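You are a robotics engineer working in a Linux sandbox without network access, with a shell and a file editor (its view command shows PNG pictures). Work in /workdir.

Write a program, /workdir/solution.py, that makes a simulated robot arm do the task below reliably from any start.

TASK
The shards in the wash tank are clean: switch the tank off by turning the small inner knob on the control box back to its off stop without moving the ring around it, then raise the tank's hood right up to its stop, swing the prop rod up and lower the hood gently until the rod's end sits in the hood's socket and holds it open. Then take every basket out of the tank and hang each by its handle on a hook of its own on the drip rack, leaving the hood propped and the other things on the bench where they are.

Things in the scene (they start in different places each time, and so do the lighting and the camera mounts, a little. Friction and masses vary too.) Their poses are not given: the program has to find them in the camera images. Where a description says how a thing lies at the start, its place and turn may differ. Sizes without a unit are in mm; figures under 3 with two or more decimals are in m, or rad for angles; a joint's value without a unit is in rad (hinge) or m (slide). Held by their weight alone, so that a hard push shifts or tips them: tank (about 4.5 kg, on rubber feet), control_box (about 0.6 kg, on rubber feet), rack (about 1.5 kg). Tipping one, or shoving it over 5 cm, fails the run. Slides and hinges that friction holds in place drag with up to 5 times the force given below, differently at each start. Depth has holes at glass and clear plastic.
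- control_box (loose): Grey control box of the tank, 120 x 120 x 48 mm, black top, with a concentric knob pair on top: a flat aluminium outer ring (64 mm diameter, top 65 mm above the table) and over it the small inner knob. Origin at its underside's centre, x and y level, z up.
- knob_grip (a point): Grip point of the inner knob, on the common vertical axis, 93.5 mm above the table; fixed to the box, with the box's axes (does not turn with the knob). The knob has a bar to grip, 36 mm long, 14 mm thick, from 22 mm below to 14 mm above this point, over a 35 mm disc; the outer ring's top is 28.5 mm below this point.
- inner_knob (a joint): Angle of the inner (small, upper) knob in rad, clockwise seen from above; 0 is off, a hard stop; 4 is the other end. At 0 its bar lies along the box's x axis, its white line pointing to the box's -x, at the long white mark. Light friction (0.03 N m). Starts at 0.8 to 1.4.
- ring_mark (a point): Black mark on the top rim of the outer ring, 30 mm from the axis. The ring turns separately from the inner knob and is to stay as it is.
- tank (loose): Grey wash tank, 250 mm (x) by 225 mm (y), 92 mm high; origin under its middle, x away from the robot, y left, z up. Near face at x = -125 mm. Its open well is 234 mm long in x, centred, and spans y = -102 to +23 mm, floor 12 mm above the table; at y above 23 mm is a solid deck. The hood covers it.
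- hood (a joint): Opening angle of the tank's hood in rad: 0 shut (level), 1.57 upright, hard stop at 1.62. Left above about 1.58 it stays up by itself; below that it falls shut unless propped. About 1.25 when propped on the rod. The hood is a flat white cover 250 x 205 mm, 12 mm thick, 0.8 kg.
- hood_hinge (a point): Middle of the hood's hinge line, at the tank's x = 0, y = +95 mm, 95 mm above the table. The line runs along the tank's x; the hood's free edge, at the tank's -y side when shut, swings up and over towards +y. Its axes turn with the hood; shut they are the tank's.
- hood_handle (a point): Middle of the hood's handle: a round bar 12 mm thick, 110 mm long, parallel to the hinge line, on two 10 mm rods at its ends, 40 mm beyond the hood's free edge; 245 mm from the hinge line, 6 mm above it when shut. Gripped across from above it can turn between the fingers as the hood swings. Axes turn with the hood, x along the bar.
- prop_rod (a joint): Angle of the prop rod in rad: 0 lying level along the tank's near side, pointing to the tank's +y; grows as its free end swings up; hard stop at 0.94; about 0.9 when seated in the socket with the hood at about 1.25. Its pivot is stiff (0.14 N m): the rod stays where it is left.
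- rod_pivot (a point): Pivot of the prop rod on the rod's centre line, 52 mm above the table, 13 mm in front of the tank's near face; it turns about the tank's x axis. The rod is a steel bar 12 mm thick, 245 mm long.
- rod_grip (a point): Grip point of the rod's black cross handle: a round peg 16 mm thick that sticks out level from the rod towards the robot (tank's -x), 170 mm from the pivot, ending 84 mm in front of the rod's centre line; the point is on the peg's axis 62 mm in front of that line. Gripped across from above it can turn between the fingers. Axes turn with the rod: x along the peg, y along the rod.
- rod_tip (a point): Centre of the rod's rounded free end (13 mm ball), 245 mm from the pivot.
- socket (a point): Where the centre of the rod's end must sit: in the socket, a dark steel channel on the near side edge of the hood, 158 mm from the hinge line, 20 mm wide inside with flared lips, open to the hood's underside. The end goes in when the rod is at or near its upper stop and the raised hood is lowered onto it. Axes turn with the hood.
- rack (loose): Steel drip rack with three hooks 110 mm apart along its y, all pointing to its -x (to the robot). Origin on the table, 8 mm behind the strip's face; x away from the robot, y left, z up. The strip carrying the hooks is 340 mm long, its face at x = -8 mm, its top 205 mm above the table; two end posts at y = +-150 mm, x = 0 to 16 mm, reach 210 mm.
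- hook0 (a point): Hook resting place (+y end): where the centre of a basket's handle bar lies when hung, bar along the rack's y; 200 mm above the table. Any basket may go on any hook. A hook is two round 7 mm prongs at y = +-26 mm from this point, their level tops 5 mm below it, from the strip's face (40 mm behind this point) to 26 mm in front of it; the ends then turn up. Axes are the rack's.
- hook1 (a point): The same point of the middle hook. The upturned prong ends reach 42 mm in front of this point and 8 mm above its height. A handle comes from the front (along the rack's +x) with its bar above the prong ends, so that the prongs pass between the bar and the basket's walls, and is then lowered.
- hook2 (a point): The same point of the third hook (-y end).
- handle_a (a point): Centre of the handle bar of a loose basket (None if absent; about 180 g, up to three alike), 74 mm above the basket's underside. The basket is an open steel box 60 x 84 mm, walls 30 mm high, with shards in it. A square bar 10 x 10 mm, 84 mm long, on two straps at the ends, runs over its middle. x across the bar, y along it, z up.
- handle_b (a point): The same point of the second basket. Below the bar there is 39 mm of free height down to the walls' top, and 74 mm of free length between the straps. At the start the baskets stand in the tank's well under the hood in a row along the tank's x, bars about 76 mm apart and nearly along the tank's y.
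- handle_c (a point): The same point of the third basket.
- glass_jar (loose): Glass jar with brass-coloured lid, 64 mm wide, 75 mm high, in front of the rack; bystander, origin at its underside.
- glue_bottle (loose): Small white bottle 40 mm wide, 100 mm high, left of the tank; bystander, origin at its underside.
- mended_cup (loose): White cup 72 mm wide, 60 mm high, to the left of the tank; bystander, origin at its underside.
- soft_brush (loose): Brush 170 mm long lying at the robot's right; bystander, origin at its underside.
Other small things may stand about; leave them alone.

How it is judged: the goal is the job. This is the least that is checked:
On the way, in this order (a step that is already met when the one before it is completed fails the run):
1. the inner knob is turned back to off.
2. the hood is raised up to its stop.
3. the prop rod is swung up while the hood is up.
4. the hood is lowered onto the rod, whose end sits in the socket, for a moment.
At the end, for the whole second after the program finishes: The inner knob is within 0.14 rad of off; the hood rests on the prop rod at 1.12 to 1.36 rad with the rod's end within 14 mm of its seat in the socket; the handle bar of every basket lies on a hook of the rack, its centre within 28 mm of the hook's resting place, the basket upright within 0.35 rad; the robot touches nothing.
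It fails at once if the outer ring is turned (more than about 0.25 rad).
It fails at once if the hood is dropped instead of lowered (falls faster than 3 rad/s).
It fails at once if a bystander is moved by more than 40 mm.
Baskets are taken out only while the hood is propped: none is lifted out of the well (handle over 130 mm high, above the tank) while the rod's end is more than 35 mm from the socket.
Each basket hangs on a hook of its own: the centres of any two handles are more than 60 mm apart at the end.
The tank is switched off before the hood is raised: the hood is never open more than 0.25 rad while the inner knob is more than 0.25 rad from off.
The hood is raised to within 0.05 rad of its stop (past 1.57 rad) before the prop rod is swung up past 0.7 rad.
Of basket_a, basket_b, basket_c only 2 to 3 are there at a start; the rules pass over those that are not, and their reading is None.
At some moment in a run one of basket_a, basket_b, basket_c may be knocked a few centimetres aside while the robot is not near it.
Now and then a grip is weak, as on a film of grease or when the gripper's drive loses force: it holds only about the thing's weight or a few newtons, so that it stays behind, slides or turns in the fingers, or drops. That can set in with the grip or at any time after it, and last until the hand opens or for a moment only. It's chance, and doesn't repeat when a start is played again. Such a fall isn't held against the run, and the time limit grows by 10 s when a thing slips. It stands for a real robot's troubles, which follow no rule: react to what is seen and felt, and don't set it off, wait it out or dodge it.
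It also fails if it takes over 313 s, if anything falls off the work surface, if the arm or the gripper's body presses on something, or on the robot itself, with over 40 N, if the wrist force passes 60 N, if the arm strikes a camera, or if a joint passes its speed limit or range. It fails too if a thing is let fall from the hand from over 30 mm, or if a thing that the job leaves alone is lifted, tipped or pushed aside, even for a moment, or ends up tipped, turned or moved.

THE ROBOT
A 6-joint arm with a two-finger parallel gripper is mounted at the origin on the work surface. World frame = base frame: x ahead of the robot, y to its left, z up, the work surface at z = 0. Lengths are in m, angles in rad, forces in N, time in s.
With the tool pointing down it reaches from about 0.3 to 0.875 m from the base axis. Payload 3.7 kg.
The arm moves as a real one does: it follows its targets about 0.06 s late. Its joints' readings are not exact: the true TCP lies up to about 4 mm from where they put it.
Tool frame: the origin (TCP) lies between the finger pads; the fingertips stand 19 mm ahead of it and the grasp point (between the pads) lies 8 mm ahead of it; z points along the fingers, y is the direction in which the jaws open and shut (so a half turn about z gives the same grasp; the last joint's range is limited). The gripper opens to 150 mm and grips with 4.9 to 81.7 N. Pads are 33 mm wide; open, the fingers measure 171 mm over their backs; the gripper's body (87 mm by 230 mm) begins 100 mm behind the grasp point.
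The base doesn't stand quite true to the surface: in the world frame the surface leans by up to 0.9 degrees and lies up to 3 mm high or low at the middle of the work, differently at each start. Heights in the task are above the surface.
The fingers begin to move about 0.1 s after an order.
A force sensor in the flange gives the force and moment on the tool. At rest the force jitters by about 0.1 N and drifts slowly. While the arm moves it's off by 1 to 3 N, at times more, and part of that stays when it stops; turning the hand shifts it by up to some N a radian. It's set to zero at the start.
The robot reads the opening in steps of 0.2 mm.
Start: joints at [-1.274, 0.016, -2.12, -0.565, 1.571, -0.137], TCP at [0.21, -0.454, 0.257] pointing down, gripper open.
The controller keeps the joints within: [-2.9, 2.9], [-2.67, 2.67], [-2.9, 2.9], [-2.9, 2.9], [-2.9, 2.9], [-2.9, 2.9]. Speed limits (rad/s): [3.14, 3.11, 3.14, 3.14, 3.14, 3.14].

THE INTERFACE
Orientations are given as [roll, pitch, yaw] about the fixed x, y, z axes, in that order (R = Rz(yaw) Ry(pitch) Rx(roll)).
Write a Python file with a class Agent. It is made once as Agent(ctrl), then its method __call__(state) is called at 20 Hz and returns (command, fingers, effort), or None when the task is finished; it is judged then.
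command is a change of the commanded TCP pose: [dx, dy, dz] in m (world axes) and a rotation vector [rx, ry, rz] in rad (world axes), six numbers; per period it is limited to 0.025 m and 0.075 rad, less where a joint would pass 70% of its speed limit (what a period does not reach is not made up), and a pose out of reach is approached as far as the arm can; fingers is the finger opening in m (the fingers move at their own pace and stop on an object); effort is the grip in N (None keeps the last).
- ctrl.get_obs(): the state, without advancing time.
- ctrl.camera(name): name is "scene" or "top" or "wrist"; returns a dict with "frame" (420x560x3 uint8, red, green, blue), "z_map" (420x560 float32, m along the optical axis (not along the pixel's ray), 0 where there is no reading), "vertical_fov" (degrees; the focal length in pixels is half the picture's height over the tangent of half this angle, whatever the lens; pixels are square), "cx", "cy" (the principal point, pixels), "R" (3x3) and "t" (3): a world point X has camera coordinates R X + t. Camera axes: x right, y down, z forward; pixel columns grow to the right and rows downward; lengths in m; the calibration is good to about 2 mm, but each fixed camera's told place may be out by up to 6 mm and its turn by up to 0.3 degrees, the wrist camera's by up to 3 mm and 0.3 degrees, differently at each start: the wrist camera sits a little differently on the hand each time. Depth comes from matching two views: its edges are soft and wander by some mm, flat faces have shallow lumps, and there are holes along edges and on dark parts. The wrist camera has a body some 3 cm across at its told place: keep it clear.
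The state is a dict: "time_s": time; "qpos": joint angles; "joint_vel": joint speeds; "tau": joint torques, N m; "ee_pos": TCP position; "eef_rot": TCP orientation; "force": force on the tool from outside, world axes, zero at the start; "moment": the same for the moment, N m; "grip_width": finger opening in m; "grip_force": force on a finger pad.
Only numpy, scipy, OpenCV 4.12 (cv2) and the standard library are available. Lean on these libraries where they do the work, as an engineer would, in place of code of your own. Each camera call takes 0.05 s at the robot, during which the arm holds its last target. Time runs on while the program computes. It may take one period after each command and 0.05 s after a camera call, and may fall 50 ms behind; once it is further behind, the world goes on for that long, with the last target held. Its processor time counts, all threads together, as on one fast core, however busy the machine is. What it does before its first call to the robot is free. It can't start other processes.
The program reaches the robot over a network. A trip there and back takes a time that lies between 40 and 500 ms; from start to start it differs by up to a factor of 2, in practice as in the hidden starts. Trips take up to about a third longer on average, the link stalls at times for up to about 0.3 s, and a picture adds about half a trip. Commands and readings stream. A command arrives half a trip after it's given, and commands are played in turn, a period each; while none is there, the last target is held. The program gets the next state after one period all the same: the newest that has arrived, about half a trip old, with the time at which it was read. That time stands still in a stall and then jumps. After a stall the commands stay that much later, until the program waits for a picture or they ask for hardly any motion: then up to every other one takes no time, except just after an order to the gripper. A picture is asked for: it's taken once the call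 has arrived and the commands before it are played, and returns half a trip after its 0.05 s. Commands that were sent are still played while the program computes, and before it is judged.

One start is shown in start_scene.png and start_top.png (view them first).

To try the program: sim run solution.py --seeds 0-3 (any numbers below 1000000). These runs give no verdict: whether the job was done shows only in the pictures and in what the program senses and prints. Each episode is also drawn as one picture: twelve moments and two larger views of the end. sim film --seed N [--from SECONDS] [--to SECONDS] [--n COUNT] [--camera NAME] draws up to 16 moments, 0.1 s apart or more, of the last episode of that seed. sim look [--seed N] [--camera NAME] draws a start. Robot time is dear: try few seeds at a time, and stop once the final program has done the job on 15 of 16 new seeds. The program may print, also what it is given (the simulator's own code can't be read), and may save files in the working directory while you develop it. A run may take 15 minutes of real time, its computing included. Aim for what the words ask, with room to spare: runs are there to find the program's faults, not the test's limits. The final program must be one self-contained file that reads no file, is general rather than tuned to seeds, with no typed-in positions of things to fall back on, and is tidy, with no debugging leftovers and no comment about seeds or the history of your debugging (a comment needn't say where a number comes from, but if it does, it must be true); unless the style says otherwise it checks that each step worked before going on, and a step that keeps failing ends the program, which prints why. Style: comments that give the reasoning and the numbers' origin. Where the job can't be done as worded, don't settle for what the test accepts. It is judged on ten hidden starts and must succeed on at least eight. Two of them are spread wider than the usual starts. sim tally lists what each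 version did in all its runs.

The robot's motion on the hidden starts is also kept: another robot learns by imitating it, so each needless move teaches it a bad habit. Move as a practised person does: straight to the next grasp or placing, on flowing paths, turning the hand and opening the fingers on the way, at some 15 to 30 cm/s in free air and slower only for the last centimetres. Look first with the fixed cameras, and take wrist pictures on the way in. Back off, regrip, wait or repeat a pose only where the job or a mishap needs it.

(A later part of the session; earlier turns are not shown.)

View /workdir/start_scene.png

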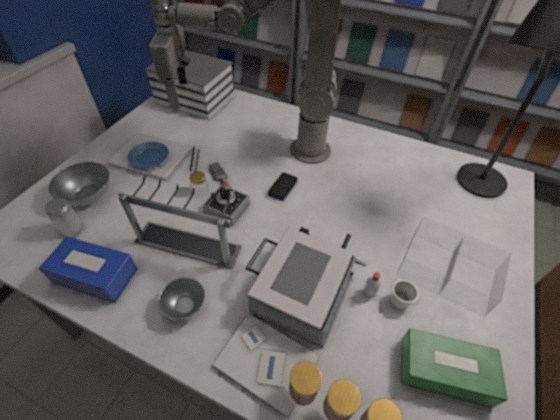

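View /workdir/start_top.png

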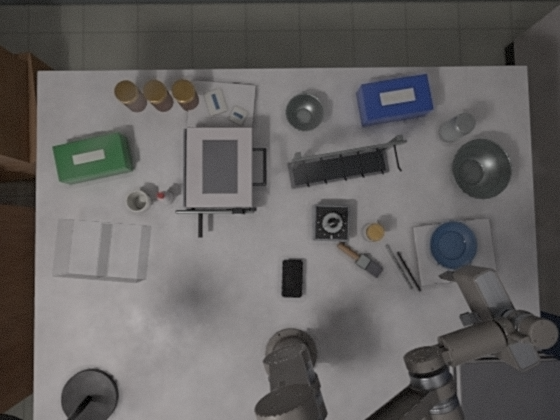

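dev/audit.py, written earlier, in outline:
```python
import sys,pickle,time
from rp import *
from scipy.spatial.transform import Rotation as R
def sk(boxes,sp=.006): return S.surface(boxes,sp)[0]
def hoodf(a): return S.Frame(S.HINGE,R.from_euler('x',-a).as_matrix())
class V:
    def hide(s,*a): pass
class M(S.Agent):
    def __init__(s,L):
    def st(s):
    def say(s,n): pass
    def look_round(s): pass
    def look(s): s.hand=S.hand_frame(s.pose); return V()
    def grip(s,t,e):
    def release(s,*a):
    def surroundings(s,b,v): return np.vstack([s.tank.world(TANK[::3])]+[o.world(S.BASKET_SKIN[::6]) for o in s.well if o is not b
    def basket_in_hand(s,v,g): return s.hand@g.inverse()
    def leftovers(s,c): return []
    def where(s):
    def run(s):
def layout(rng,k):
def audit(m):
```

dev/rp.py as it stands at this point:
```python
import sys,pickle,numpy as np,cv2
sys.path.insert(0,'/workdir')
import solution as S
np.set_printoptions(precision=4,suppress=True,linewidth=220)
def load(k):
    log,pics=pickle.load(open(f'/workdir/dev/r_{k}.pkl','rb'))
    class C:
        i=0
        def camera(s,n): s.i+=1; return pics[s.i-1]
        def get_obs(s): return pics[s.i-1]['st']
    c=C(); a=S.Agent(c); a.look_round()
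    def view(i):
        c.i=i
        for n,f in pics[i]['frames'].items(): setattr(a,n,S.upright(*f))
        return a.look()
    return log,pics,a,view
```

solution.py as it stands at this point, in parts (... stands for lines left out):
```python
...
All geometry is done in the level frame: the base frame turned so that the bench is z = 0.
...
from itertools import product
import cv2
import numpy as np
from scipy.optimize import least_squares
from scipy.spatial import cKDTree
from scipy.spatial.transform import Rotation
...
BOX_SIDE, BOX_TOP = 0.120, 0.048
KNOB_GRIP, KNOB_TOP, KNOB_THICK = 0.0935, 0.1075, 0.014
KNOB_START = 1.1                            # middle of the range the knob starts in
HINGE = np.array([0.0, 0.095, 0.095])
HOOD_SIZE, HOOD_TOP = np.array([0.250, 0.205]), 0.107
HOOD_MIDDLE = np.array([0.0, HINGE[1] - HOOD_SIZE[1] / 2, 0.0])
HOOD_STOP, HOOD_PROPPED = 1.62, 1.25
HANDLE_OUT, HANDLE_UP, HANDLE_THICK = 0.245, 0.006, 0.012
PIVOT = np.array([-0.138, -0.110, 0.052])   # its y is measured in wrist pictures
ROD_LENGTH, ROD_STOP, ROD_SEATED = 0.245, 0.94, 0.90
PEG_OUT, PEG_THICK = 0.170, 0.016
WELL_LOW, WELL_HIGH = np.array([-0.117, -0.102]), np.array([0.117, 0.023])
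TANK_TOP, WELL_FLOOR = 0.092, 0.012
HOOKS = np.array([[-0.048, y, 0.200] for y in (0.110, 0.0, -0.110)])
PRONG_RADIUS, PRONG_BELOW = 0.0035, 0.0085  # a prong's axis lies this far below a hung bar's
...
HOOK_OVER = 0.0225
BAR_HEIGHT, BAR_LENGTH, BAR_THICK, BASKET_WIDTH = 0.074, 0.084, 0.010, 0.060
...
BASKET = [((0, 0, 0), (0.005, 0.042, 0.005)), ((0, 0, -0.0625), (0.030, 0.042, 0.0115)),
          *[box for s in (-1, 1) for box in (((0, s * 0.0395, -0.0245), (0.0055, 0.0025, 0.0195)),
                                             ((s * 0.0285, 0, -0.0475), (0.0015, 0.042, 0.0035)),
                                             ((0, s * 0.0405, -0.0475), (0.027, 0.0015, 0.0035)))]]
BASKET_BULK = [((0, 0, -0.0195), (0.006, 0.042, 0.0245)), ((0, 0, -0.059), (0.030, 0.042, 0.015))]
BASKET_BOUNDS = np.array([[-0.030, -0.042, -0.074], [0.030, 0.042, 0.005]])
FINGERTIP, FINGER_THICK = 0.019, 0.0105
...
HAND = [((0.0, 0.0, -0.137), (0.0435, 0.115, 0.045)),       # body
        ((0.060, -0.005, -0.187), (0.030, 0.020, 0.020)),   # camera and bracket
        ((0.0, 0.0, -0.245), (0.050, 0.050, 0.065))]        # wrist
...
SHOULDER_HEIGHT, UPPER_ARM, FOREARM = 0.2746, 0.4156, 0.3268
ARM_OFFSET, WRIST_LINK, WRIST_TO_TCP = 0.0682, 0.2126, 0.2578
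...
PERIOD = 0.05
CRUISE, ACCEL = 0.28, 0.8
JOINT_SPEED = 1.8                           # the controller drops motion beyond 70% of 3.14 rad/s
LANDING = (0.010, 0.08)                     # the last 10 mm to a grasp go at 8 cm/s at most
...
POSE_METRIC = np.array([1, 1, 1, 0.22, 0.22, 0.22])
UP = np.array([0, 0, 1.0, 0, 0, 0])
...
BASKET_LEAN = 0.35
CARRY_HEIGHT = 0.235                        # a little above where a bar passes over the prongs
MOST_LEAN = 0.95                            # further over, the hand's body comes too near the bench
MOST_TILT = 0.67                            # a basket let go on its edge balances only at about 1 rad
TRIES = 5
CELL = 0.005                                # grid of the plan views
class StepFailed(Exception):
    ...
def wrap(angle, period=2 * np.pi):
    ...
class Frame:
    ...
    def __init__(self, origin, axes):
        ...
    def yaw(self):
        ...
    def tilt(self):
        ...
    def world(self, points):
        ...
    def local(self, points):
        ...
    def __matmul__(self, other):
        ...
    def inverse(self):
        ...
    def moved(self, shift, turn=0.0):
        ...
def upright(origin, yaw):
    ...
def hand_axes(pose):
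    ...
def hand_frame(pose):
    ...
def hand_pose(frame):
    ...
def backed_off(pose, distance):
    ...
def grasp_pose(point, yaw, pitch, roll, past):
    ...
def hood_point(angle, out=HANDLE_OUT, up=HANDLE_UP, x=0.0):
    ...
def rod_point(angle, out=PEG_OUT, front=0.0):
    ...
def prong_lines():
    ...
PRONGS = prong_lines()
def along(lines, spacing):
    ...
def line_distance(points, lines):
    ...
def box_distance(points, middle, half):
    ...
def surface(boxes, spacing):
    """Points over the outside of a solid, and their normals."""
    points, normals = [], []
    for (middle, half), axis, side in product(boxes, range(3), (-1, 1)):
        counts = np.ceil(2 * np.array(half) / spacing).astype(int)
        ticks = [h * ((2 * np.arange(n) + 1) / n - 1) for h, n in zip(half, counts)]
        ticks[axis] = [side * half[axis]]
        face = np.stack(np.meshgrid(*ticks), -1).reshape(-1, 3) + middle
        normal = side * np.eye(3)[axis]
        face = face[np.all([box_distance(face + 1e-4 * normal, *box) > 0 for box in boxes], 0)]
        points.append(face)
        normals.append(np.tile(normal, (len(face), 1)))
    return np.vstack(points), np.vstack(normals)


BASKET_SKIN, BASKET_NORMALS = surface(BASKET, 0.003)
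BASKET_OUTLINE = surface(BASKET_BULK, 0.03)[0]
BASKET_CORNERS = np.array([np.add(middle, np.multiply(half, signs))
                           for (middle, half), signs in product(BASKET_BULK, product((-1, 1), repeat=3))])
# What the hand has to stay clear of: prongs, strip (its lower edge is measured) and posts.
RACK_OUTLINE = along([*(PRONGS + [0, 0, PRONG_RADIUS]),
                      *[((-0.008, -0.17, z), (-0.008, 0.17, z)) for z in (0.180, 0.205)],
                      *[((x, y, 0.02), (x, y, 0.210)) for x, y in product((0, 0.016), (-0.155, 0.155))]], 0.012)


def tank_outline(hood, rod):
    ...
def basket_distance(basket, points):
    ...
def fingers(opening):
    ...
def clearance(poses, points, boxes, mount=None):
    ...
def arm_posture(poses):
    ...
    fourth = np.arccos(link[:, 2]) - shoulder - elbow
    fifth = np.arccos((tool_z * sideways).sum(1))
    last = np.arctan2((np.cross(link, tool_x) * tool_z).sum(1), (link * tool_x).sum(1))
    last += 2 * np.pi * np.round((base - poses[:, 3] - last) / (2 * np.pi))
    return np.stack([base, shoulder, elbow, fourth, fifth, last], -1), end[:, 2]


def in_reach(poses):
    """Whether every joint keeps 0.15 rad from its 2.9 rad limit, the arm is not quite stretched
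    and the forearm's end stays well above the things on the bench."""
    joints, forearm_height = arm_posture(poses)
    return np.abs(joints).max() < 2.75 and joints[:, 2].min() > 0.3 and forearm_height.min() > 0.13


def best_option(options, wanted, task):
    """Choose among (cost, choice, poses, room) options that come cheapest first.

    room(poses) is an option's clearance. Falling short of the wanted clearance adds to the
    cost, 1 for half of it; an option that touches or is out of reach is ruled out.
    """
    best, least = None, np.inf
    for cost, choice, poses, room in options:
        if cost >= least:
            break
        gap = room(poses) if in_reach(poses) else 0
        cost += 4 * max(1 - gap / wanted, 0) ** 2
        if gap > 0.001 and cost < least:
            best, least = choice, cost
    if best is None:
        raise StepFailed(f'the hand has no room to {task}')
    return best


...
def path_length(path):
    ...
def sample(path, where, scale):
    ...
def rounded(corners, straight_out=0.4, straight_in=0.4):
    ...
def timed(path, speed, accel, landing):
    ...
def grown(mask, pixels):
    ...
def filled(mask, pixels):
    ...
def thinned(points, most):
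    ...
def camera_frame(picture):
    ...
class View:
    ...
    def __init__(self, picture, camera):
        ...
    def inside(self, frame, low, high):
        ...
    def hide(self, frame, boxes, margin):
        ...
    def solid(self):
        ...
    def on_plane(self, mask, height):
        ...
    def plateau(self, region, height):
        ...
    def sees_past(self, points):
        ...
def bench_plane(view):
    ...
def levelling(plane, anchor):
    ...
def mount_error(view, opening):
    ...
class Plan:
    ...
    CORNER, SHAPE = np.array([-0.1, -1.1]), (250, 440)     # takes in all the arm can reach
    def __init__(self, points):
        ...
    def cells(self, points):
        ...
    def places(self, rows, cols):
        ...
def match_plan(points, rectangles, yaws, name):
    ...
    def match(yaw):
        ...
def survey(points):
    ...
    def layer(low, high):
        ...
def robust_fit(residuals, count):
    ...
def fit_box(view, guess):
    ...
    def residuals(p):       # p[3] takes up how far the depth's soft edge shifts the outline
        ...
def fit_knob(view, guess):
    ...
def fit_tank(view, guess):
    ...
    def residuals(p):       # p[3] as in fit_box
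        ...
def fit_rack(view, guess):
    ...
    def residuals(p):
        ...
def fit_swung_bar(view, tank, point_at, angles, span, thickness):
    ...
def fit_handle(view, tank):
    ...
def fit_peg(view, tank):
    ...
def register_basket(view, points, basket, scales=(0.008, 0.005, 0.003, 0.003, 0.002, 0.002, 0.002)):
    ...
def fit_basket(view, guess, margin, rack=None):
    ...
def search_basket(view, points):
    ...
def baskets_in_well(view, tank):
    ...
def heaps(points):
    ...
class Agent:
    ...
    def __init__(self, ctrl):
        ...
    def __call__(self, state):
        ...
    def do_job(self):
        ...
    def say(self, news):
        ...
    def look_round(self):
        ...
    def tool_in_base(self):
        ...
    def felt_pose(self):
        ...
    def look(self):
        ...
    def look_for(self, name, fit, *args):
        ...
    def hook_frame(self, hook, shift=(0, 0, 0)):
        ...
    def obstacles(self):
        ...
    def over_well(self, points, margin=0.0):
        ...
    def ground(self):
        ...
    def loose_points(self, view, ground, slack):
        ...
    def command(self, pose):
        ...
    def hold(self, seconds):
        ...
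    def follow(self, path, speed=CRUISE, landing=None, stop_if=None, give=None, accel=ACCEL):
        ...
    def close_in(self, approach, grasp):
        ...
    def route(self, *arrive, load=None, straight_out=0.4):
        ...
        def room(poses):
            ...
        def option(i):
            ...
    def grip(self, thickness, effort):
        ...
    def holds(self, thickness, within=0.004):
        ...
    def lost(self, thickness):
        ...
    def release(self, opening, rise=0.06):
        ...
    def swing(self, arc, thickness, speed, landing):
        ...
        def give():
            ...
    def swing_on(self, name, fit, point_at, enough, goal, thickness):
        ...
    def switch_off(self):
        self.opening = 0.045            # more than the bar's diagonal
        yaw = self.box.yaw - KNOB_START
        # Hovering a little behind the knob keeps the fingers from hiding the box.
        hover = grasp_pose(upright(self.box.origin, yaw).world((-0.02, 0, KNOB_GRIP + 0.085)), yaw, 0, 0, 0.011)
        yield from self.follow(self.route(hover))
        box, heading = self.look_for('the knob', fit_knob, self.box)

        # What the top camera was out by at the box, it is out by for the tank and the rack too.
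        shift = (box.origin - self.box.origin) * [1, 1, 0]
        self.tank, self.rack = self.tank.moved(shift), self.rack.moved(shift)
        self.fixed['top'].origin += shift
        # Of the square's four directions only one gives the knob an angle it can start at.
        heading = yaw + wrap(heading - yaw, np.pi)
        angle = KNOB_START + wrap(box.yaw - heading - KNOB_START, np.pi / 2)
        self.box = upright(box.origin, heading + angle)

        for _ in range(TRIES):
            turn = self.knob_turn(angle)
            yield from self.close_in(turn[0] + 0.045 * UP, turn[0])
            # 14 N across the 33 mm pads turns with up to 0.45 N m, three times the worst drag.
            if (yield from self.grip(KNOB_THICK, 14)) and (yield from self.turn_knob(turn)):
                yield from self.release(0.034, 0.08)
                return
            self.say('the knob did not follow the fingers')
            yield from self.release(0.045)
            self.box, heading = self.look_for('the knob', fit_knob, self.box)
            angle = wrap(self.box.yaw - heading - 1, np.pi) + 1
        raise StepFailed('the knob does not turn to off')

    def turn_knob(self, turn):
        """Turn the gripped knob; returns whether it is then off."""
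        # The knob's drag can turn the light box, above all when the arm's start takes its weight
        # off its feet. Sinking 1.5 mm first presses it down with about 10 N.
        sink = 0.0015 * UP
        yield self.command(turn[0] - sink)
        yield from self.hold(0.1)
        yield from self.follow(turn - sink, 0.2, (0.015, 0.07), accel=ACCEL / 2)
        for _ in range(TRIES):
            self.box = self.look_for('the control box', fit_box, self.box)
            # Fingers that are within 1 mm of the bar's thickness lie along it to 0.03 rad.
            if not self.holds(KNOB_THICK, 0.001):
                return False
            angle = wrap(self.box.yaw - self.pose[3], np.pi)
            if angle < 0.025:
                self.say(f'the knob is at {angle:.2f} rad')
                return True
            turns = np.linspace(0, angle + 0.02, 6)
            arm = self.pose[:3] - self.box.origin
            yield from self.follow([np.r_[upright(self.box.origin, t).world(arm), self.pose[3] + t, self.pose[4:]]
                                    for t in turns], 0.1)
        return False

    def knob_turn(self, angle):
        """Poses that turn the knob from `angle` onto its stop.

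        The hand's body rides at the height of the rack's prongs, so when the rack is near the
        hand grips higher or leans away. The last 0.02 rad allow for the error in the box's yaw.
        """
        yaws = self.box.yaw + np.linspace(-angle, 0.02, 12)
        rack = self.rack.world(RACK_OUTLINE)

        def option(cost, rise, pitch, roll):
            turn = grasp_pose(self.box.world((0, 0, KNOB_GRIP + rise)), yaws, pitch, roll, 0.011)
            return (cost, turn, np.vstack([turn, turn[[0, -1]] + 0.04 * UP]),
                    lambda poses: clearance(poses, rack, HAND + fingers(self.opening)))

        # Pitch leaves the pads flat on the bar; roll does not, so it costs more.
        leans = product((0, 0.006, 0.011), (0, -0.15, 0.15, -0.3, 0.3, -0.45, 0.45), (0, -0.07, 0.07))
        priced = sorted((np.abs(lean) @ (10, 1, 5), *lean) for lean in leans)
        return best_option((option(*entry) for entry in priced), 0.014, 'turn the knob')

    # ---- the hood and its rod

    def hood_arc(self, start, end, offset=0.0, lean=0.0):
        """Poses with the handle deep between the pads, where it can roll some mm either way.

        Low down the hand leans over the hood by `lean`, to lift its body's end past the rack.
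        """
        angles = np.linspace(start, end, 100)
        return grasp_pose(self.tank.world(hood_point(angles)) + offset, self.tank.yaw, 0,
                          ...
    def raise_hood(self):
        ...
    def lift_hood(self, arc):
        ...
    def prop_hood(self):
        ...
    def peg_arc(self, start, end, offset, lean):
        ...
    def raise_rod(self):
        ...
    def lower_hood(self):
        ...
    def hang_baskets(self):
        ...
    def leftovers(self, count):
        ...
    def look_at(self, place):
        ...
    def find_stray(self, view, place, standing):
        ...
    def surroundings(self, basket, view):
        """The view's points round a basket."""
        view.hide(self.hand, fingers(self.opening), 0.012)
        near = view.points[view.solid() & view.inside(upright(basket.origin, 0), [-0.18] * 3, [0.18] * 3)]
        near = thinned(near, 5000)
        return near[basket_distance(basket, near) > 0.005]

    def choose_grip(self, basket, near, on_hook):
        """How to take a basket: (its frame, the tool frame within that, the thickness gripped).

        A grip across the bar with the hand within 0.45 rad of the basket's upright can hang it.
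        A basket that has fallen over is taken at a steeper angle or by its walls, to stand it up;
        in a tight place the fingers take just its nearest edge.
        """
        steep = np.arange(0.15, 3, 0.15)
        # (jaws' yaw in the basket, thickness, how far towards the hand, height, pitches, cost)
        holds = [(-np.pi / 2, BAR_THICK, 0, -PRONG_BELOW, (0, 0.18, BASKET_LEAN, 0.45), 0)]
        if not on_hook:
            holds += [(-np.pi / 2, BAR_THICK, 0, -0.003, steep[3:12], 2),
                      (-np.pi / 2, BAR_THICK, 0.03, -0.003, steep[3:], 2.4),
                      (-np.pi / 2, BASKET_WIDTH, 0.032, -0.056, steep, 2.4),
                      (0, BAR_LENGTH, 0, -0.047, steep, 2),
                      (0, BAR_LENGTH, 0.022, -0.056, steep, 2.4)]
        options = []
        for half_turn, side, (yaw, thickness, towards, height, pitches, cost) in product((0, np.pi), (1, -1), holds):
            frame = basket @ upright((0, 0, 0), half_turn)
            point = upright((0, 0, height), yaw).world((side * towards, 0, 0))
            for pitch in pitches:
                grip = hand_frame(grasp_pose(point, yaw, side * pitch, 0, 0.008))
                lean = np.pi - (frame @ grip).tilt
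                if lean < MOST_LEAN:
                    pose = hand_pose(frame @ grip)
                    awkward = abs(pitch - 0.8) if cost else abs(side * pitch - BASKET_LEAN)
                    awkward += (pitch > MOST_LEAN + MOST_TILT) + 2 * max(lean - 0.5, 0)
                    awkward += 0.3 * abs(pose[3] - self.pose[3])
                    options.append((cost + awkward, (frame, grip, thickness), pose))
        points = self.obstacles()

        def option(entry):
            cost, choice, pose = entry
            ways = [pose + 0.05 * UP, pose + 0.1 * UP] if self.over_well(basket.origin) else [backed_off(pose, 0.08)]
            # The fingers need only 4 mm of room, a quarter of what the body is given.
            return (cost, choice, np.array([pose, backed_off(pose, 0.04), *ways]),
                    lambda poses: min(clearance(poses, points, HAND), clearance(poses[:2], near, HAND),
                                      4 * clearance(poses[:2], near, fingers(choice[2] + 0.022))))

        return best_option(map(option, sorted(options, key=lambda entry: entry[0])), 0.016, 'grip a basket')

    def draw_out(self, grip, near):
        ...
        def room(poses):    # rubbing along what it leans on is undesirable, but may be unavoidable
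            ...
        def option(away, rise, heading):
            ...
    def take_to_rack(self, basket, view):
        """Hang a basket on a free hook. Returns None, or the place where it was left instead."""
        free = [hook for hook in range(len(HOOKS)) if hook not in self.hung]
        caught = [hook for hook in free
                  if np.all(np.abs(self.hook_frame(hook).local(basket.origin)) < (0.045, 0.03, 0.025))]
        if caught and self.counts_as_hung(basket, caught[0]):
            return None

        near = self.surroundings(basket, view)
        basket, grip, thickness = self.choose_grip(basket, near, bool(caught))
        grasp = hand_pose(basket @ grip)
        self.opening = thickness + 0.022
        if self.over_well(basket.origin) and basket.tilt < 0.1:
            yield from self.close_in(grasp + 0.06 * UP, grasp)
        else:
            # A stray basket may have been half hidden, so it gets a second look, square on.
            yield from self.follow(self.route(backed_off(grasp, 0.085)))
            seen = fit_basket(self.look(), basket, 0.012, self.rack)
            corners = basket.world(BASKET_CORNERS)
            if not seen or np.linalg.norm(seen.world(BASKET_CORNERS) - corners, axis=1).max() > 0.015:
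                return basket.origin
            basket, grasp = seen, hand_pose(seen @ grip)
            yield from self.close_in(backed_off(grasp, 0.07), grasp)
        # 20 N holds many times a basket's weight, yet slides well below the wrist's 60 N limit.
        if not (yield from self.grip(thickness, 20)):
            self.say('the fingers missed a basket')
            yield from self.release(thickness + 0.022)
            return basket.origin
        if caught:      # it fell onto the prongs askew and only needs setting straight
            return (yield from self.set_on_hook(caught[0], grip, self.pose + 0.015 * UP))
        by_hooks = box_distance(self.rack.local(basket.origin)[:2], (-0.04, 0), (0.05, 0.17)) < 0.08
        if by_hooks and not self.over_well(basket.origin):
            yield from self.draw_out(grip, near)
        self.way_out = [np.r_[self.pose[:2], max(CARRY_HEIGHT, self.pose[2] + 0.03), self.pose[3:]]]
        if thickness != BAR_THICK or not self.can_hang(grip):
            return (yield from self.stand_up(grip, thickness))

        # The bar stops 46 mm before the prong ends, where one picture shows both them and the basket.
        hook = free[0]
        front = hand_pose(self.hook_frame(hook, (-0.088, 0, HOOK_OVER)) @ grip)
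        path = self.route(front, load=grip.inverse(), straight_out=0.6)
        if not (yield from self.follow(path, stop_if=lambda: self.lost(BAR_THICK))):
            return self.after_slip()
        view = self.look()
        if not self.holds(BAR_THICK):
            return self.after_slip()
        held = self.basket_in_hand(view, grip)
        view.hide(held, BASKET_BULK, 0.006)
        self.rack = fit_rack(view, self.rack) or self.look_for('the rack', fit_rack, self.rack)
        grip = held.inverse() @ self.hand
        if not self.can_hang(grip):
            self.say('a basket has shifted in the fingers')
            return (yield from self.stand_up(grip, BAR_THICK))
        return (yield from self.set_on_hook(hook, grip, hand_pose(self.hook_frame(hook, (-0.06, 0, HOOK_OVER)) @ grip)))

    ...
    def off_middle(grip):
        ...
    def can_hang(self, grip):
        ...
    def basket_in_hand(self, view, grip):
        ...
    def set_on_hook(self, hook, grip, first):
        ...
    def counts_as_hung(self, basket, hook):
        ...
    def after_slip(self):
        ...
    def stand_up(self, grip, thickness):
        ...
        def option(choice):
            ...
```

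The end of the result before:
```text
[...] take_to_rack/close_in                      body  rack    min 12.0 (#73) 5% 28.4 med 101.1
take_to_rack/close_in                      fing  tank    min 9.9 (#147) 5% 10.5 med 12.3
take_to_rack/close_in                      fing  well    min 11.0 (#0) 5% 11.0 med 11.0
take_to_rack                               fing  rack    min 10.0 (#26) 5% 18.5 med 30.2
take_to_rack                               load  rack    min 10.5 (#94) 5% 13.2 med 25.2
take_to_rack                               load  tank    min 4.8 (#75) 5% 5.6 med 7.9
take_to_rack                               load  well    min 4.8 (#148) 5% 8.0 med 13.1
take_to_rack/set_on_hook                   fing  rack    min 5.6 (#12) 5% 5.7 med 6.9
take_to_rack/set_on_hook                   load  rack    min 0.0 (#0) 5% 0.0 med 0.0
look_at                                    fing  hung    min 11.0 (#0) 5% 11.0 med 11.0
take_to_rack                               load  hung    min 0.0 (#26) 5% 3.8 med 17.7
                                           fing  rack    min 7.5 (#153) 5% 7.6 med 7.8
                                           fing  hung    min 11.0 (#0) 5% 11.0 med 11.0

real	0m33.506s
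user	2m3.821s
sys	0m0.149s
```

```bash
cd /workdir && cat > dev/a2.py <<'EOF'
from audit import *
print('knob')
for i in range(160):
    L=layout(np.random.default_rng(i),1.6); m=M(L); b,t,r=L['f']; m.opening=.045
    try: turn=m.knob_turn(L['k'])
    except S.StepFailed as e: print(i,e); continue
    rack=r.world(S.RACK_OUTLINE); c=S.clearance(turn,rack,S.HAND)
    if c<.012: print(i,r.local(b.origin)[:2],'relyaw',round(b.yaw-r.yaw,2),'k',round(L['k'],2),turn[0,2:],round(c*1000,1),round(1000*S.clearance(turn,rack,S.HAND[:1]),1))
print('rod')
for i in (60,80,93,139):
    L=layout(np.random.default_rng(i),1.6); m=M(L); pts=m.tank.world(S.tank_outline(1.62,0))
    for lean in ((-0.1, 0.26), (-0.04, 0.26), (-0.1, 0.4), (0.0, 0.26), (0.0, 0.4),(0.08,.4),(0.1,.55),(-.1,.55)):
        P=m.peg_arc(0,.94,0,lean)[::6]; q,h=S.arm_posture(P); print(i,lean,np.abs(q).max(0),round(h.min(),3),round(S.clearance(P,pts,S.HAND)*1000,1))
EOF
cd dev && python3 a2.py
```

```text
knob
11 [-0.1617  0.1439] relyaw -0.8 k 1.11 [ 0.1125 -1.9068  0.      0.07  ] 1.2 1.2
23 [-0.196   0.1546] relyaw -0.21 k 1.19 [ 0.1014 -1.1306 -0.15    0.    ] 9.7 9.7
24 [-0.1952  0.0923] relyaw -0.25 k 1.06 [ 0.1117 -1.6863 -0.45    0.07  ] 11.9 11.9
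27 [-0.1834  0.0399] relyaw 0.52 k 1.34 [ 0.1124 -0.9385 -0.15    0.07  ] 11.7 11.7
33 [-0.1852  0.1597] relyaw 0.44 k 0.83 [ 0.1015 -0.4112  0.      0.    ] 11.5 11.5
41 [-0.1832  0.0859] relyaw 1.19 k 1.15 [ 0.1124 -0.3463 -0.15   -0.07  ] 4.4 4.4
44 [-0.1838  0.1815] relyaw -0.65 k 1.05 [ 0.1125 -1.7009  0.      0.07  ] 3.6 3.6
52 [0.0332 0.2788] relyaw -0.71 k 1.08 [ 0.1014 -1.1729 -0.15    0.    ] 10.5 10.5
68 [-0.1875  0.0666] relyaw -0.11 k 1.25 [ 0.1007 -1.8171 -0.45    0.07  ] 6.7 6.7
74 [-0.1807  0.1201] relyaw -1.12 k 1.38 [ 0.1125 -1.9894  0.      0.07  ] 2.8 2.8
75 [-0.2193 -0.0413] relyaw 1.39 k 1.29 [ 0.1015 -0.6909  0.      0.    ] 11.6 11.6
102 [-0.1756 -0.0274] relyaw 1.02 k 1.01 [ 0.1121 -0.4817 -0.3    -0.07  ] 7.6 7.6
103 [-0.169  0.014] relyaw -0.21 k 1.24 [ 0.1125 -1.6234  0.      0.07  ] 1.7 1.7
104 [-0.1839  0.0856] relyaw -0.25 k 0.96 [ 0.1124 -1.3103 -0.15    0.07  ] 3.8 3.8
109 [-0.1699  0.0967] relyaw -0.7 k 0.91 [ 0.1125 -1.2174  0.      0.07  ] 1.8 1.8
112 [-0.1545  0.2119] relyaw 0.27 k 1.29 [ 0.1125 -0.8871  0.     -0.07  ] 3.2 3.2
129 [-0.0671  0.2472] relyaw 0.25 k 1.14 [ 0.1125 -0.7723  0.     -0.07  ] 2.2 2.2
130 [-0.1778 -0.0363] relyaw -0.06 k 1.26 [ 0.1125 -2.0291  0.      0.07  ] 2.4 2.4
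138 [-0.1888  0.119 ] relyaw -0.69 k 1.38 [ 0.1125 -1.7241  0.      0.07  ] 3.4 3.4
147 [-0.2143 -0.0062] relyaw -0.03 k 0.87 [ 0.1015 -1.297   0.      0.    ] 11.5 11.5
150 [-0.1698  0.1627] relyaw 0.82 k 1.17 [ 0.1121 -0.807  -0.3    -0.07  ] 10.6 10.6
152 [-0.1283  0.2352] relyaw 0.5 k 1.19 [ 0.1125 -0.6094  0.     -0.07  ] 3.8 3.8
rod
60 (-0.1, 0.26) [0.1624 0.7256 2.8585 2.059  1.2963 0.3735] 0.29 19.8
60 (-0.04, 0.26) [0.1482 0.5893 2.8001 1.8076 1.313  0.3582] 0.303 13.1
60 (-0.1, 0.4) [0.2489 0.6875 2.8467 1.9371 1.1692 0.486 ] 0.294 19.9
60 (0.0, 0.26) [0.1392 0.5206 2.7607 1.6616 1.3257 0.348 ] 0.312 8.5
60 (0.0, 0.4) [0.2222 0.5052 2.7502 1.5707 1.2073 0.4517] 0.314 8.5
60 (0.08, 0.4) [0.203  0.4196 2.6726 1.3367 1.2347 0.4248] 0.328 0.0
60 (0.1, 0.55) [0.2759 0.4037 2.6301 1.1709 1.1304 0.5258] 0.332 0.0
60 (-0.1, 0.55) [0.3291 0.6229 2.8135 1.7299 1.0535 0.6137] 0.299 21.3
80 (-0.1, 0.26) [0.2752 0.8337 2.8424 2.2334 1.3232 0.1118] 0.273 19.8
80 (-0.04, 0.26) [0.2708 0.6954 2.7953 1.9874 1.3164 0.1079] 0.287 13.1
80 (-0.1, 0.4) [0.1772 0.9199 2.8716 2.3245 1.1719 0.1763] 0.266 19.9
80 (0.0, 0.26) [0.268  0.6201 2.7616 1.8379 1.3122 0.1052] 0.295 8.5
80 (0.0, 0.4) [0.1765 0.6801 2.7911 1.9047 1.1756 0.1645] 0.289 8.5
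80 (0.08, 0.4) [0.176  0.5501 2.7208 1.6242 1.1866 0.1551] 0.305 0.0
80 (0.1, 0.55) [0.0873 0.5671 2.7229 1.5716 1.0595 0.2643] 0.302 0.0
80 (-0.1, 0.55) [0.0943 0.9829 2.8894 2.3437 1.0158 0.3064] 0.261 21.3
93 (-0.1, 0.26) [0.3375 0.8531 2.823  2.2618 1.3406 0.2364] 0.267 19.8
93 (-0.04, 0.26) [0.3283 0.7252 2.7808 2.0326 1.3261 0.2287] 0.28 13.1
93 (-0.1, 0.4) [0.2413 0.9819 2.8656 2.4256 1.188  0.1449] 0.255 19.9
93 (0.0, 0.26) [0.3225 0.6532 2.7506 1.89   1.317  0.2235] 0.289 8.5
93 (0.0, 0.4) [0.2327 0.7475 2.7921 2.0221 1.1742 0.137 ] 0.278 8.5
93 (0.08, 0.4) [0.2265 0.6099 2.7288 1.7391 1.1739 0.1304] 0.295 0.0
93 (0.1, 0.55) [0.1366 0.6577 2.7475 1.7529 1.0382 0.1464] 0.288 0.0
93 (-0.1, 0.55) [0.1405 1.1056 2.9009 2.5403 1.0246 0.1685] 0.245 21.3
139 (-0.1, 0.26) [0.2285 0.6994 2.8187 1.9998 1.2975 0.3442] 0.289 19.8
139 (-0.04, 0.26) [0.2157 0.5807 2.7634 1.7686 1.3117 0.3305] 0.302 13.1
139 (-0.1, 0.4) [0.3138 0.6754 2.8107 1.9007 1.1666 0.4542] 0.291 19.9
139 (0.0, 0.26) [0.2076 0.5197 2.7255 1.6314 1.3236 0.3214] 0.31 8.5
139 (0.0, 0.4) [0.2894 0.5114 2.7184 1.5551 1.2028 0.423 ] 0.312 8.5
139 (0.08, 0.4) [0.2718 0.4323 2.6425 1.328  1.2289 0.3984] 0.326 0.0
139 (0.1, 0.55) [0.344  0.4208 2.6042 1.1745 1.1215 0.4986] 0.329 0.0
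139 (-0.1, 0.55) [0.3935 0.6285 2.7835 1.7226 1.0472 0.5799] 0.296 21.3
```

```bash
cd /workdir/dev && cat > a3.py <<'EOF'
from audit import *
import glob
for n,F in pickle.load(open('layouts.pkl','rb')).items():
    f=[S.upright(*x) for x in F]; o=[]
    for k in(.8,1.1,1.4):
        m=M(dict(f=f,b=[],k=k)); m.opening=.045
        turn=m.knob_turn(k); o.append((round(float(turn[0,2]),3),*map(float,turn[0,4:]),round(1000*float(S.clearance(turn,f[2].world(S.RACK_OUTLINE),S.HAND)),1)))
    print(n,o)
for f in glob.glob('r_*.pkl'):
    log,p=pickle.load(open(f,'rb')); print(f,np.abs([l[0]['qpos'] for l in log]).max(0))
EOF
python3 a3.py; python3 - <<'EOF'
import sys; sys.path.insert(0,'/workdir/dev')
from rp import *
log,pics=pickle.load(open('/workdir/dev/r_3eaf.pkl','rb'))
im=[p['frame'] for p in pics if p['name']=='wrist' and 'switch' in p['where']]
cv2.imwrite('/workdir/dev/a.png',cv2.resize(np.hstack(im[:2]),None,fx=1.5,fy=1.5)[...,::-1])
EOF
```

View /workdir/dev/a.png

```text
v/p0 [(0.102, 0.0, 0.0, 35.6), (0.102, 0.0, 0.0, 35.6), (0.102, 0.0, 0.0, 13.0)]
v/p1 [(0.102, 0.0, 0.0, 34.0), (0.102, 0.0, 0.0, 34.0), (0.102, 0.0, 0.0, 33.3)]
v/p2 [(0.102, 0.0, 0.0, 32.0), (0.101, -0.15, 0.0, 26.5), (0.101, -0.3, 0.0, 15.9)]
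v/p3 [(0.102, 0.0, 0.0, 43.8), (0.102, 0.0, 0.0, 30.9), (0.102, 0.0, 0.0, 30.7)]
1ae5 [(0.102, 0.0, 0.0, 45.9), (0.102, 0.0, 0.0, 34.8), (0.102, 0.0, 0.0, 16.9)]
3eaf [(0.102, 0.0, 0.0, 24.5), (0.101, 0.0, 0.0, 20.8), (0.102, 0.0, 0.0, 20.4)]
5b2e [(0.101, -0.15, 0.0, 11.9), (0.101, -0.3, 0.0, 12.1), (0.112, -0.45, 0.0, 11.2)]
6031 [(0.102, 0.0, 0.0, 49.9), (0.102, 0.0, 0.0, 42.8), (0.102, 0.0, 0.0, 14.6)]
62a8 [(0.101, -0.3, 0.0, 18.3), (0.112, -0.3, 0.07, 8.4), (0.112, 0.0, 0.07, 2.7)]
68be [(0.102, 0.0, 0.0, 49.3), (0.102, 0.0, 0.0, 19.4), (0.102, 0.0, 0.0, 18.0)]
6eee [(0.102, 0.0, 0.0, 37.0), (0.101, 0.0, 0.0, 16.0), (0.101, -0.15, 0.0, 21.0)]
7b3f [(0.102, 0.0, 0.0, 23.6), (0.102, 0.0, 0.0, 23.5), (0.102, 0.0, 0.0, 15.0)]
928b [(0.101, -0.15, 0.0, 13.3), (0.101, -0.15, 0.0, 13.3), (0.101, -0.15, 0.0, 13.3)]
99c3 [(0.101, -0.15, 0.0, 15.3), (0.112, -0.15, 0.07, 7.8), (0.112, 0.0, 0.07, 3.1)]
9e95 [(0.102, 0.0, 0.0, 115.5), (0.101, 0.0, 0.0, 104.9), (0.102, 0.0, 0.0, 84.2)]
a43c [(0.112, -0.3, 0.07, 11.3), (0.112, 0.0, 0.07, 2.0), (0.112, 0.0, 0.07, 2.0)]
c3ad [(0.102, 0.0, 0.0, 22.2), (0.102, 0.0, 0.0, 22.2), (0.102, 0.0, 0.0, 22.2)]
r_aa9b.pkl [1.2738 0.7361 2.7113 2.1368 1.9217 1.5191]
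r_3eaf.pkl [1.2738 0.6725 2.6949 1.9027 2.0134 1.4734]
r_85cd.pkl [1.2738 0.761  2.5748 1.8103 1.9227 1.5297]
r_5b2e.pkl [1.2738 1.0105 2.6365 2.0084 2.3148 2.5403]
r_7b3f.pkl [1.2738 0.6952 2.6566 1.9217 2.0216 1.5606]
r_a43c.pkl [1.2738 0.7453 2.6937 1.9661 2.0277 1.6058]
r_928b.pkl [1.2738 0.6364 2.7031 1.8351 1.9154 1.7975]
r_6eee.pkl [1.2738 0.7403 2.5323 1.824  1.9166 1.7326]
r_c3ad.pkl [1.2738 0.732  2.625  1.8782 1.88   1.5136]
r_09e5.pkl [1.2738 0.6761 2.7526 1.9342 2.0311 1.4952]
r_7915.pkl [1.2738 0.7196 2.5535 1.8784 1.9309 1.7183]
r_6031.pkl [1.2738 0.8004 2.7636 2.134  1.9141 1.4885]
```

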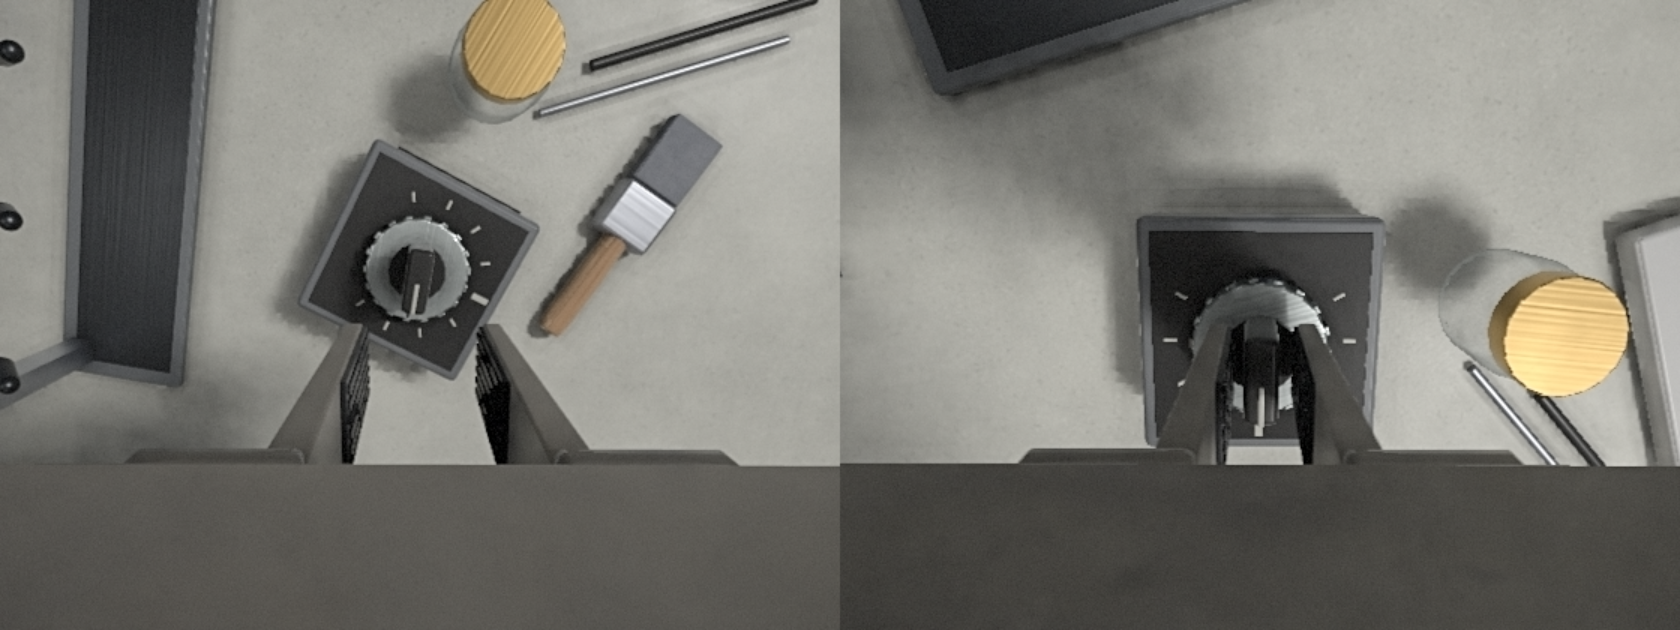

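```bash
cd /workdir && python3 - <<'EOF'
p='solution.py'
s=open(p).read()
def rep(a,b):
    global s
    assert s.count(a)==1,(s.count(a),a)
    s=s.replace(a,b)
rep('''def in_reach(poses):
    """Whether every joint keeps 0.15 rad from its 2.9 rad limit, the arm is not quite stretched
    and the forearm's end stays well above the things on the bench."""
    joints, forearm_height = arm_posture(poses)
    return np.abs(joints).max() < 2.75 and joints[:, 2].min() > 0.3 and forearm_height.min() > 0.13
''','''def strain(poses):
    """The cost of the arm's postures: none while every joint keeps 0.15 rad from its 2.9 rad limit.

    It is infinite with less than 0.05 rad to spare, with the arm nearly stretched, or with the
    forearm's end down among the things on the bench.
    """
    joints, forearm_height = arm_posture(poses)
    spare = 2.9 - np.abs(joints).max()
    if spare < 0.05 or joints[:, 2].min() < 0.3 or forearm_height.min() < 0.13:
        return np.inf
    return 5 * max(0.15 - spare, 0)
''')
rep('''    cost, 1 for half of it; an option that touches or is out of reach is ruled out.
''','''    cost, 1 for half of it, and so does strain; an option that touches is ruled out.
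''')
rep('''        gap = room(poses) if in_reach(poses) else 0
''','''        cost += strain(poses)
        gap = room(poses) if cost < least else 0
''')
rep('''BASKET_OUTLINE = surface(BASKET_BULK, 0.03)[0]
''','')
rep('''# What the hand has to stay clear of''','''BASKET_OUTLINE = np.vstack([surface(BASKET_BULK, 0.03)[0], BASKET_CORNERS])
# What the hand has to stay clear of''')
rep('''            turn = self.knob_turn(angle)
''','''            turn, width = self.knob_turn(angle)
''')
rep('''(yield from self.grip(KNOB_THICK, 14)) and (yield from self.turn_knob(turn)):''','''(yield from self.grip(width, 14)) and (yield from self.turn_knob(turn, width)):''')
rep('''    def turn_knob(self, turn):
        """Turn the gripped knob; returns whether it is then off."""''','''    def turn_knob(self, turn, width):
        """Turn the knob, gripped at that `width`; returns whether it is then off."""''')
rep('''            # Fingers that are within 1 mm of the bar's thickness lie along it to 0.03 rad.
            if not self.holds(KNOB_THICK, 0.001):
''','''            # Fingers within 1 mm of that width lie along the bar to 0.03 rad. With roll the width
            # also depends on the hand's height, which is good to 5 mm.
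            if not self.holds(width, 0.001 + 0.005 * abs(self.pose[5])):
''')
rep('''        """Poses that turn the knob from `angle` onto its stop.
''','''        """Poses that turn the knob from `angle` onto its stop, and the width of the grip.
''')
rep('''        def option(cost, rise, pitch, roll):
            turn = grasp_pose(self.box.world((0, 0, KNOB_GRIP + rise)), yaws, pitch, roll, 0.011)
            return (cost, turn, np.vstack([turn, turn[[0, -1]] + 0.04 * UP]),
                    lambda poses: clearance(poses, rack, HAND + fingers(self.opening)))

        # Pitch leaves the pads flat on the bar; roll does not, so it costs more.
        leans = product((0, 0.006, 0.011), (0, -0.15, 0.15, -0.3, 0.3, -0.45, 0.45), (0, -0.07, 0.07))
        priced = sorted((np.abs(lean) @ (10, 1, 5), *lean) for lean in leans)
        return best_option((option(*entry) for entry in priced), 0.014, 'turn the knob')
''','''        def option(cost, rise, pitch, roll):
            overlap = 0.025 - rise      # at most this, the fingertips stay 11 mm above the knob's disc
            turn = grasp_pose(self.box.world((0, 0, KNOB_TOP - overlap / 2)), yaws, pitch, roll, overlap / 2)
            width = KNOB_THICK * np.cos(roll) + (overlap - KNOB_THICK / 2 * abs(roll)) * abs(np.sin(roll))
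            return (cost, (turn, width), np.vstack([turn, turn[[0, -1]] + 0.04 * UP]),
                    lambda poses: clearance(poses, rack, HAND + fingers(self.opening)))

        # Pitch leaves the pads flat on the bar. With roll they bear on two lines, which still turn
        # it; a high grip keeps those close, so that their couple is too small to tip the box.
        leans = [(rise, pitch, 0) for rise, pitch in product((0, 0.006, 0.011), (0, -0.15, 0.15, -0.3, 0.3))]
        leans += product([0.011], (0, -0.15, 0.15, -0.3, 0.3), (-0.1, 0.1, -0.2, 0.2, -0.3, 0.3))
        priced = sorted((np.abs(lean) @ (10, 1, 1.5), *lean) for lean in leans)
        return best_option((option(*entry) for entry in priced), 0.016, 'turn the knob')
''')
rep('''    def choose_grip(self, basket, near, on_hook):''','''    def choose_grip(self, basket, near, hook, on_hook):''')
rep('''        A grip across the bar with the hand within 0.45 rad of the basket's upright can hang it.
''','''        A grip across the bar with the hand within 0.45 rad of the basket's upright can hang it,
        provided the arm reaches the hook at that lean.
''')
rep('''                    awkward += 0.3 * abs(pose[3] - self.pose[3])
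''','''                    awkward += 0.3 * abs(pose[3] - self.pose[3])
                    if not cost:
                        awkward += min(strain(hand_pose(self.hook_frame(hook, (0.02, 0, 0.02)) @ grip)[None]), 1)
''')
rep('''        near = self.surroundings(basket, view)
        basket, grip, thickness = self.choose_grip(basket, near, bool(caught))
''','''        hook, near = (caught + free)[0], self.surroundings(basket, view)
        basket, grip, thickness = self.choose_grip(basket, near, hook, bool(caught))
''')
rep('''self.set_on_hook(caught[0], grip,''','''self.set_on_hook(hook, grip,''')
rep('''        hook = free[0]
''','')
open(p,'w').write(s)
EOF
grep -n "in_reach\|KNOB_GRIP" solution.py; cd dev; sed -i 's/turn=m.knob_turn(k)/turn,_=m.knob_turn(k)/' a3.py; python3 a3.py | head -17; OMP_NUM_THREADS=1 python3 audit.py 240 1.6
```

```text
23:KNOB_GRIP, KNOB_TOP, KNOB_THICK = 0.0935, 0.1075, 0.014
1004:        hover = grasp_pose(upright(self.box.origin, yaw).world((-0.02, 0, KNOB_GRIP + 0.085)), yaw, 0, 0, 0.011)
v/p0 [(0.102, 0.0, 0.0, 35.6), (0.102, 0.0, 0.0, 35.6), (0.102, 0.0, 0.0, 13.0)]
v/p1 [(0.102, 0.0, 0.0, 34.0), (0.102, 0.0, 0.0, 34.0), (0.102, 0.0, 0.0, 33.3)]
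v/p2 [(0.102, 0.0, 0.0, 32.0), (0.101, -0.15, 0.0, 26.3), (0.101, -0.3, 0.0, 15.4)]
v/p3 [(0.102, 0.0, 0.0, 43.8), (0.102, 0.0, 0.0, 30.9), (0.102, 0.0, 0.0, 30.7)]
1ae5 [(0.102, 0.0, 0.0, 45.9), (0.102, 0.0, 0.0, 34.8), (0.102, 0.0, 0.0, 16.9)]
3eaf [(0.102, 0.0, 0.0, 24.5), (0.101, 0.0, 0.0, 20.8), (0.102, 0.0, 0.0, 20.4)]
5b2e [(0.101, -0.3, 0.0, 27.0), (0.112, -0.3, 0.0, 13.2), (0.112, 0.0, 0.3, 13.3)]
6031 [(0.102, 0.0, 0.0, 49.9), (0.102, 0.0, 0.0, 42.8), (0.102, 0.0, 0.0, 14.6)]
62a8 [(0.101, -0.3, 0.0, 17.8), (0.112, 0.0, 0.2, 15.4), (0.112, 0.0, 0.2, 15.0)]
68be [(0.102, 0.0, 0.0, 49.3), (0.102, 0.0, 0.0, 19.4), (0.102, 0.0, 0.0, 18.0)]
6eee [(0.102, 0.0, 0.0, 37.0), (0.101, 0.0, 0.0, 16.0), (0.101, -0.15, 0.0, 20.9)]
7b3f [(0.102, 0.0, 0.0, 23.6), (0.102, 0.0, 0.0, 23.5), (0.102, 0.0, 0.0, 15.0)]
928b [(0.112, 0.0, -0.1, 17.3), (0.112, 0.0, -0.1, 17.1), (0.112, 0.0, -0.1, 17.6)]
99c3 [(0.101, -0.15, 0.0, 15.1), (0.112, 0.0, 0.2, 18.1), (0.112, 0.0, 0.2, 16.7)]
9e95 [(0.102, 0.0, 0.0, 115.5), (0.101, 0.0, 0.0, 104.9), (0.102, 0.0, 0.0, 84.2)]
a43c [(0.112, 0.0, 0.2, 14.2), (0.112, 0.0, 0.2, 13.4), (0.112, 0.0, 0.2, 13.3)]
c3ad [(0.102, 0.0, 0.0, 22.2), (0.102, 0.0, 0.0, 22.2), (0.102, 0.0, 0.0, 22.2)]
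time [32.345 39.9   42.9  ] qmax 2.8504588675934404 elbow 0.12335495110082945
switch_off/close_in                        body  rack    min 8.1 (#162) 5% 14.9 med 51.7
switch_off/close_in                        fing  box     min 13.2 (#32) 5% 15.2 med 17.6
switch_off/turn_knob                       body  rack    min 5.6 (#162) 5% 13.3 med 29.5
switch_off/turn_knob                       fing  box     min 11.7 (#32) 5% 13.7 med 16.0
raise_hood                                 body  rack    min 11.9 (#45) 5% 16.7 med 57.6
raise_hood                                 fing  box     min 13.6 (#106) 5% 15.7 med 20.7
raise_hood/close_in                        body  rack    min 11.1 (#153) 5% 19.3 med 67.2
raise_hood/close_in                        fing  tank    min 13.2 (#0) 5% 13.2 med 13.2
raise_hood/close_in                        fing  hood    min 9.3 (#43) 5% 10.0 med 11.1
raise_hood/close_in                        fing  handle  min 13.9 (#43) 5% 14.8 med 16.3
raise_hood/lift_hood/swing                 body  rack    min 12.8 (#153) 5% 22.0 med 68.1
raise_hood/lift_hood/swing                 fing  handle  min 5.9 (#20) 5% 5.9 med 5.9
raise_rod                                  body  hood    min 13.9 (#6) 5% 24.5 med 25.1
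raise_rod/close_in                         body  hood    min 13.7 (#6) 5% 23.8 med 24.3
raise_rod/swing                            body  hood    min 10.8 (#103) 5% 16.9 med 17.3
raise_rod/swing                            fing  peg     min 7.6 (#0) 5% 7.6 med 7.6
lower_hood                                 fing  peg     min 11.7 (#45) 5% 11.7 med 11.8
lower_hood/swing                           fing  handle  min 6.0 (#0) 5% 6.0 med 6.0
look_at                                    fing  rack    min 6.4 (#81) 5% 7.5 med 7.5
take_to_rack/close_in                      body  rack    min 12.0 (#73) 5% 28.7 med 106.4
take_to_rack/close_in                      fing  tank    min 9.9 (#147) 5% 10.5 med 12.2
take_to_rack/close_in                      fing  well    min 11.0 (#0) 5% 11.0 med 11.0
take_to_rack                               load  rack    min 8.5 (#161) 5% 12.0 med 28.0
take_to_rack                               load  tank    min 4.8 (#75) 5% 5.4 med 7.8
take_to_rack                               load  rod     min 11.4 (#187) 5% 16.4 med 28.7
take_to_rack                               load  well    min 4.8 (#148) 5% 8.3 med 13.3
take_to_rack/set_on_hook                   fing  rack    min 5.6 (#12) 5% 6.9 med 6.9
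take_to_rack/set_on_hook                   load  rack    min 0.0 (#0) 5% 0.0 med 0.0
look_at                                    fing  hung    min 11.0 (#0) 5% 11.0 med 11.0
take_to_rack                               load  hung    min 10.8 (#187) 5% 16.9 med 27.0
                                           fing  rack    min 7.5 (#153) 5% 7.6 med 7.8
                                           fing  hung    min 11.0 (#0) 5% 11.0 med 11.0
```

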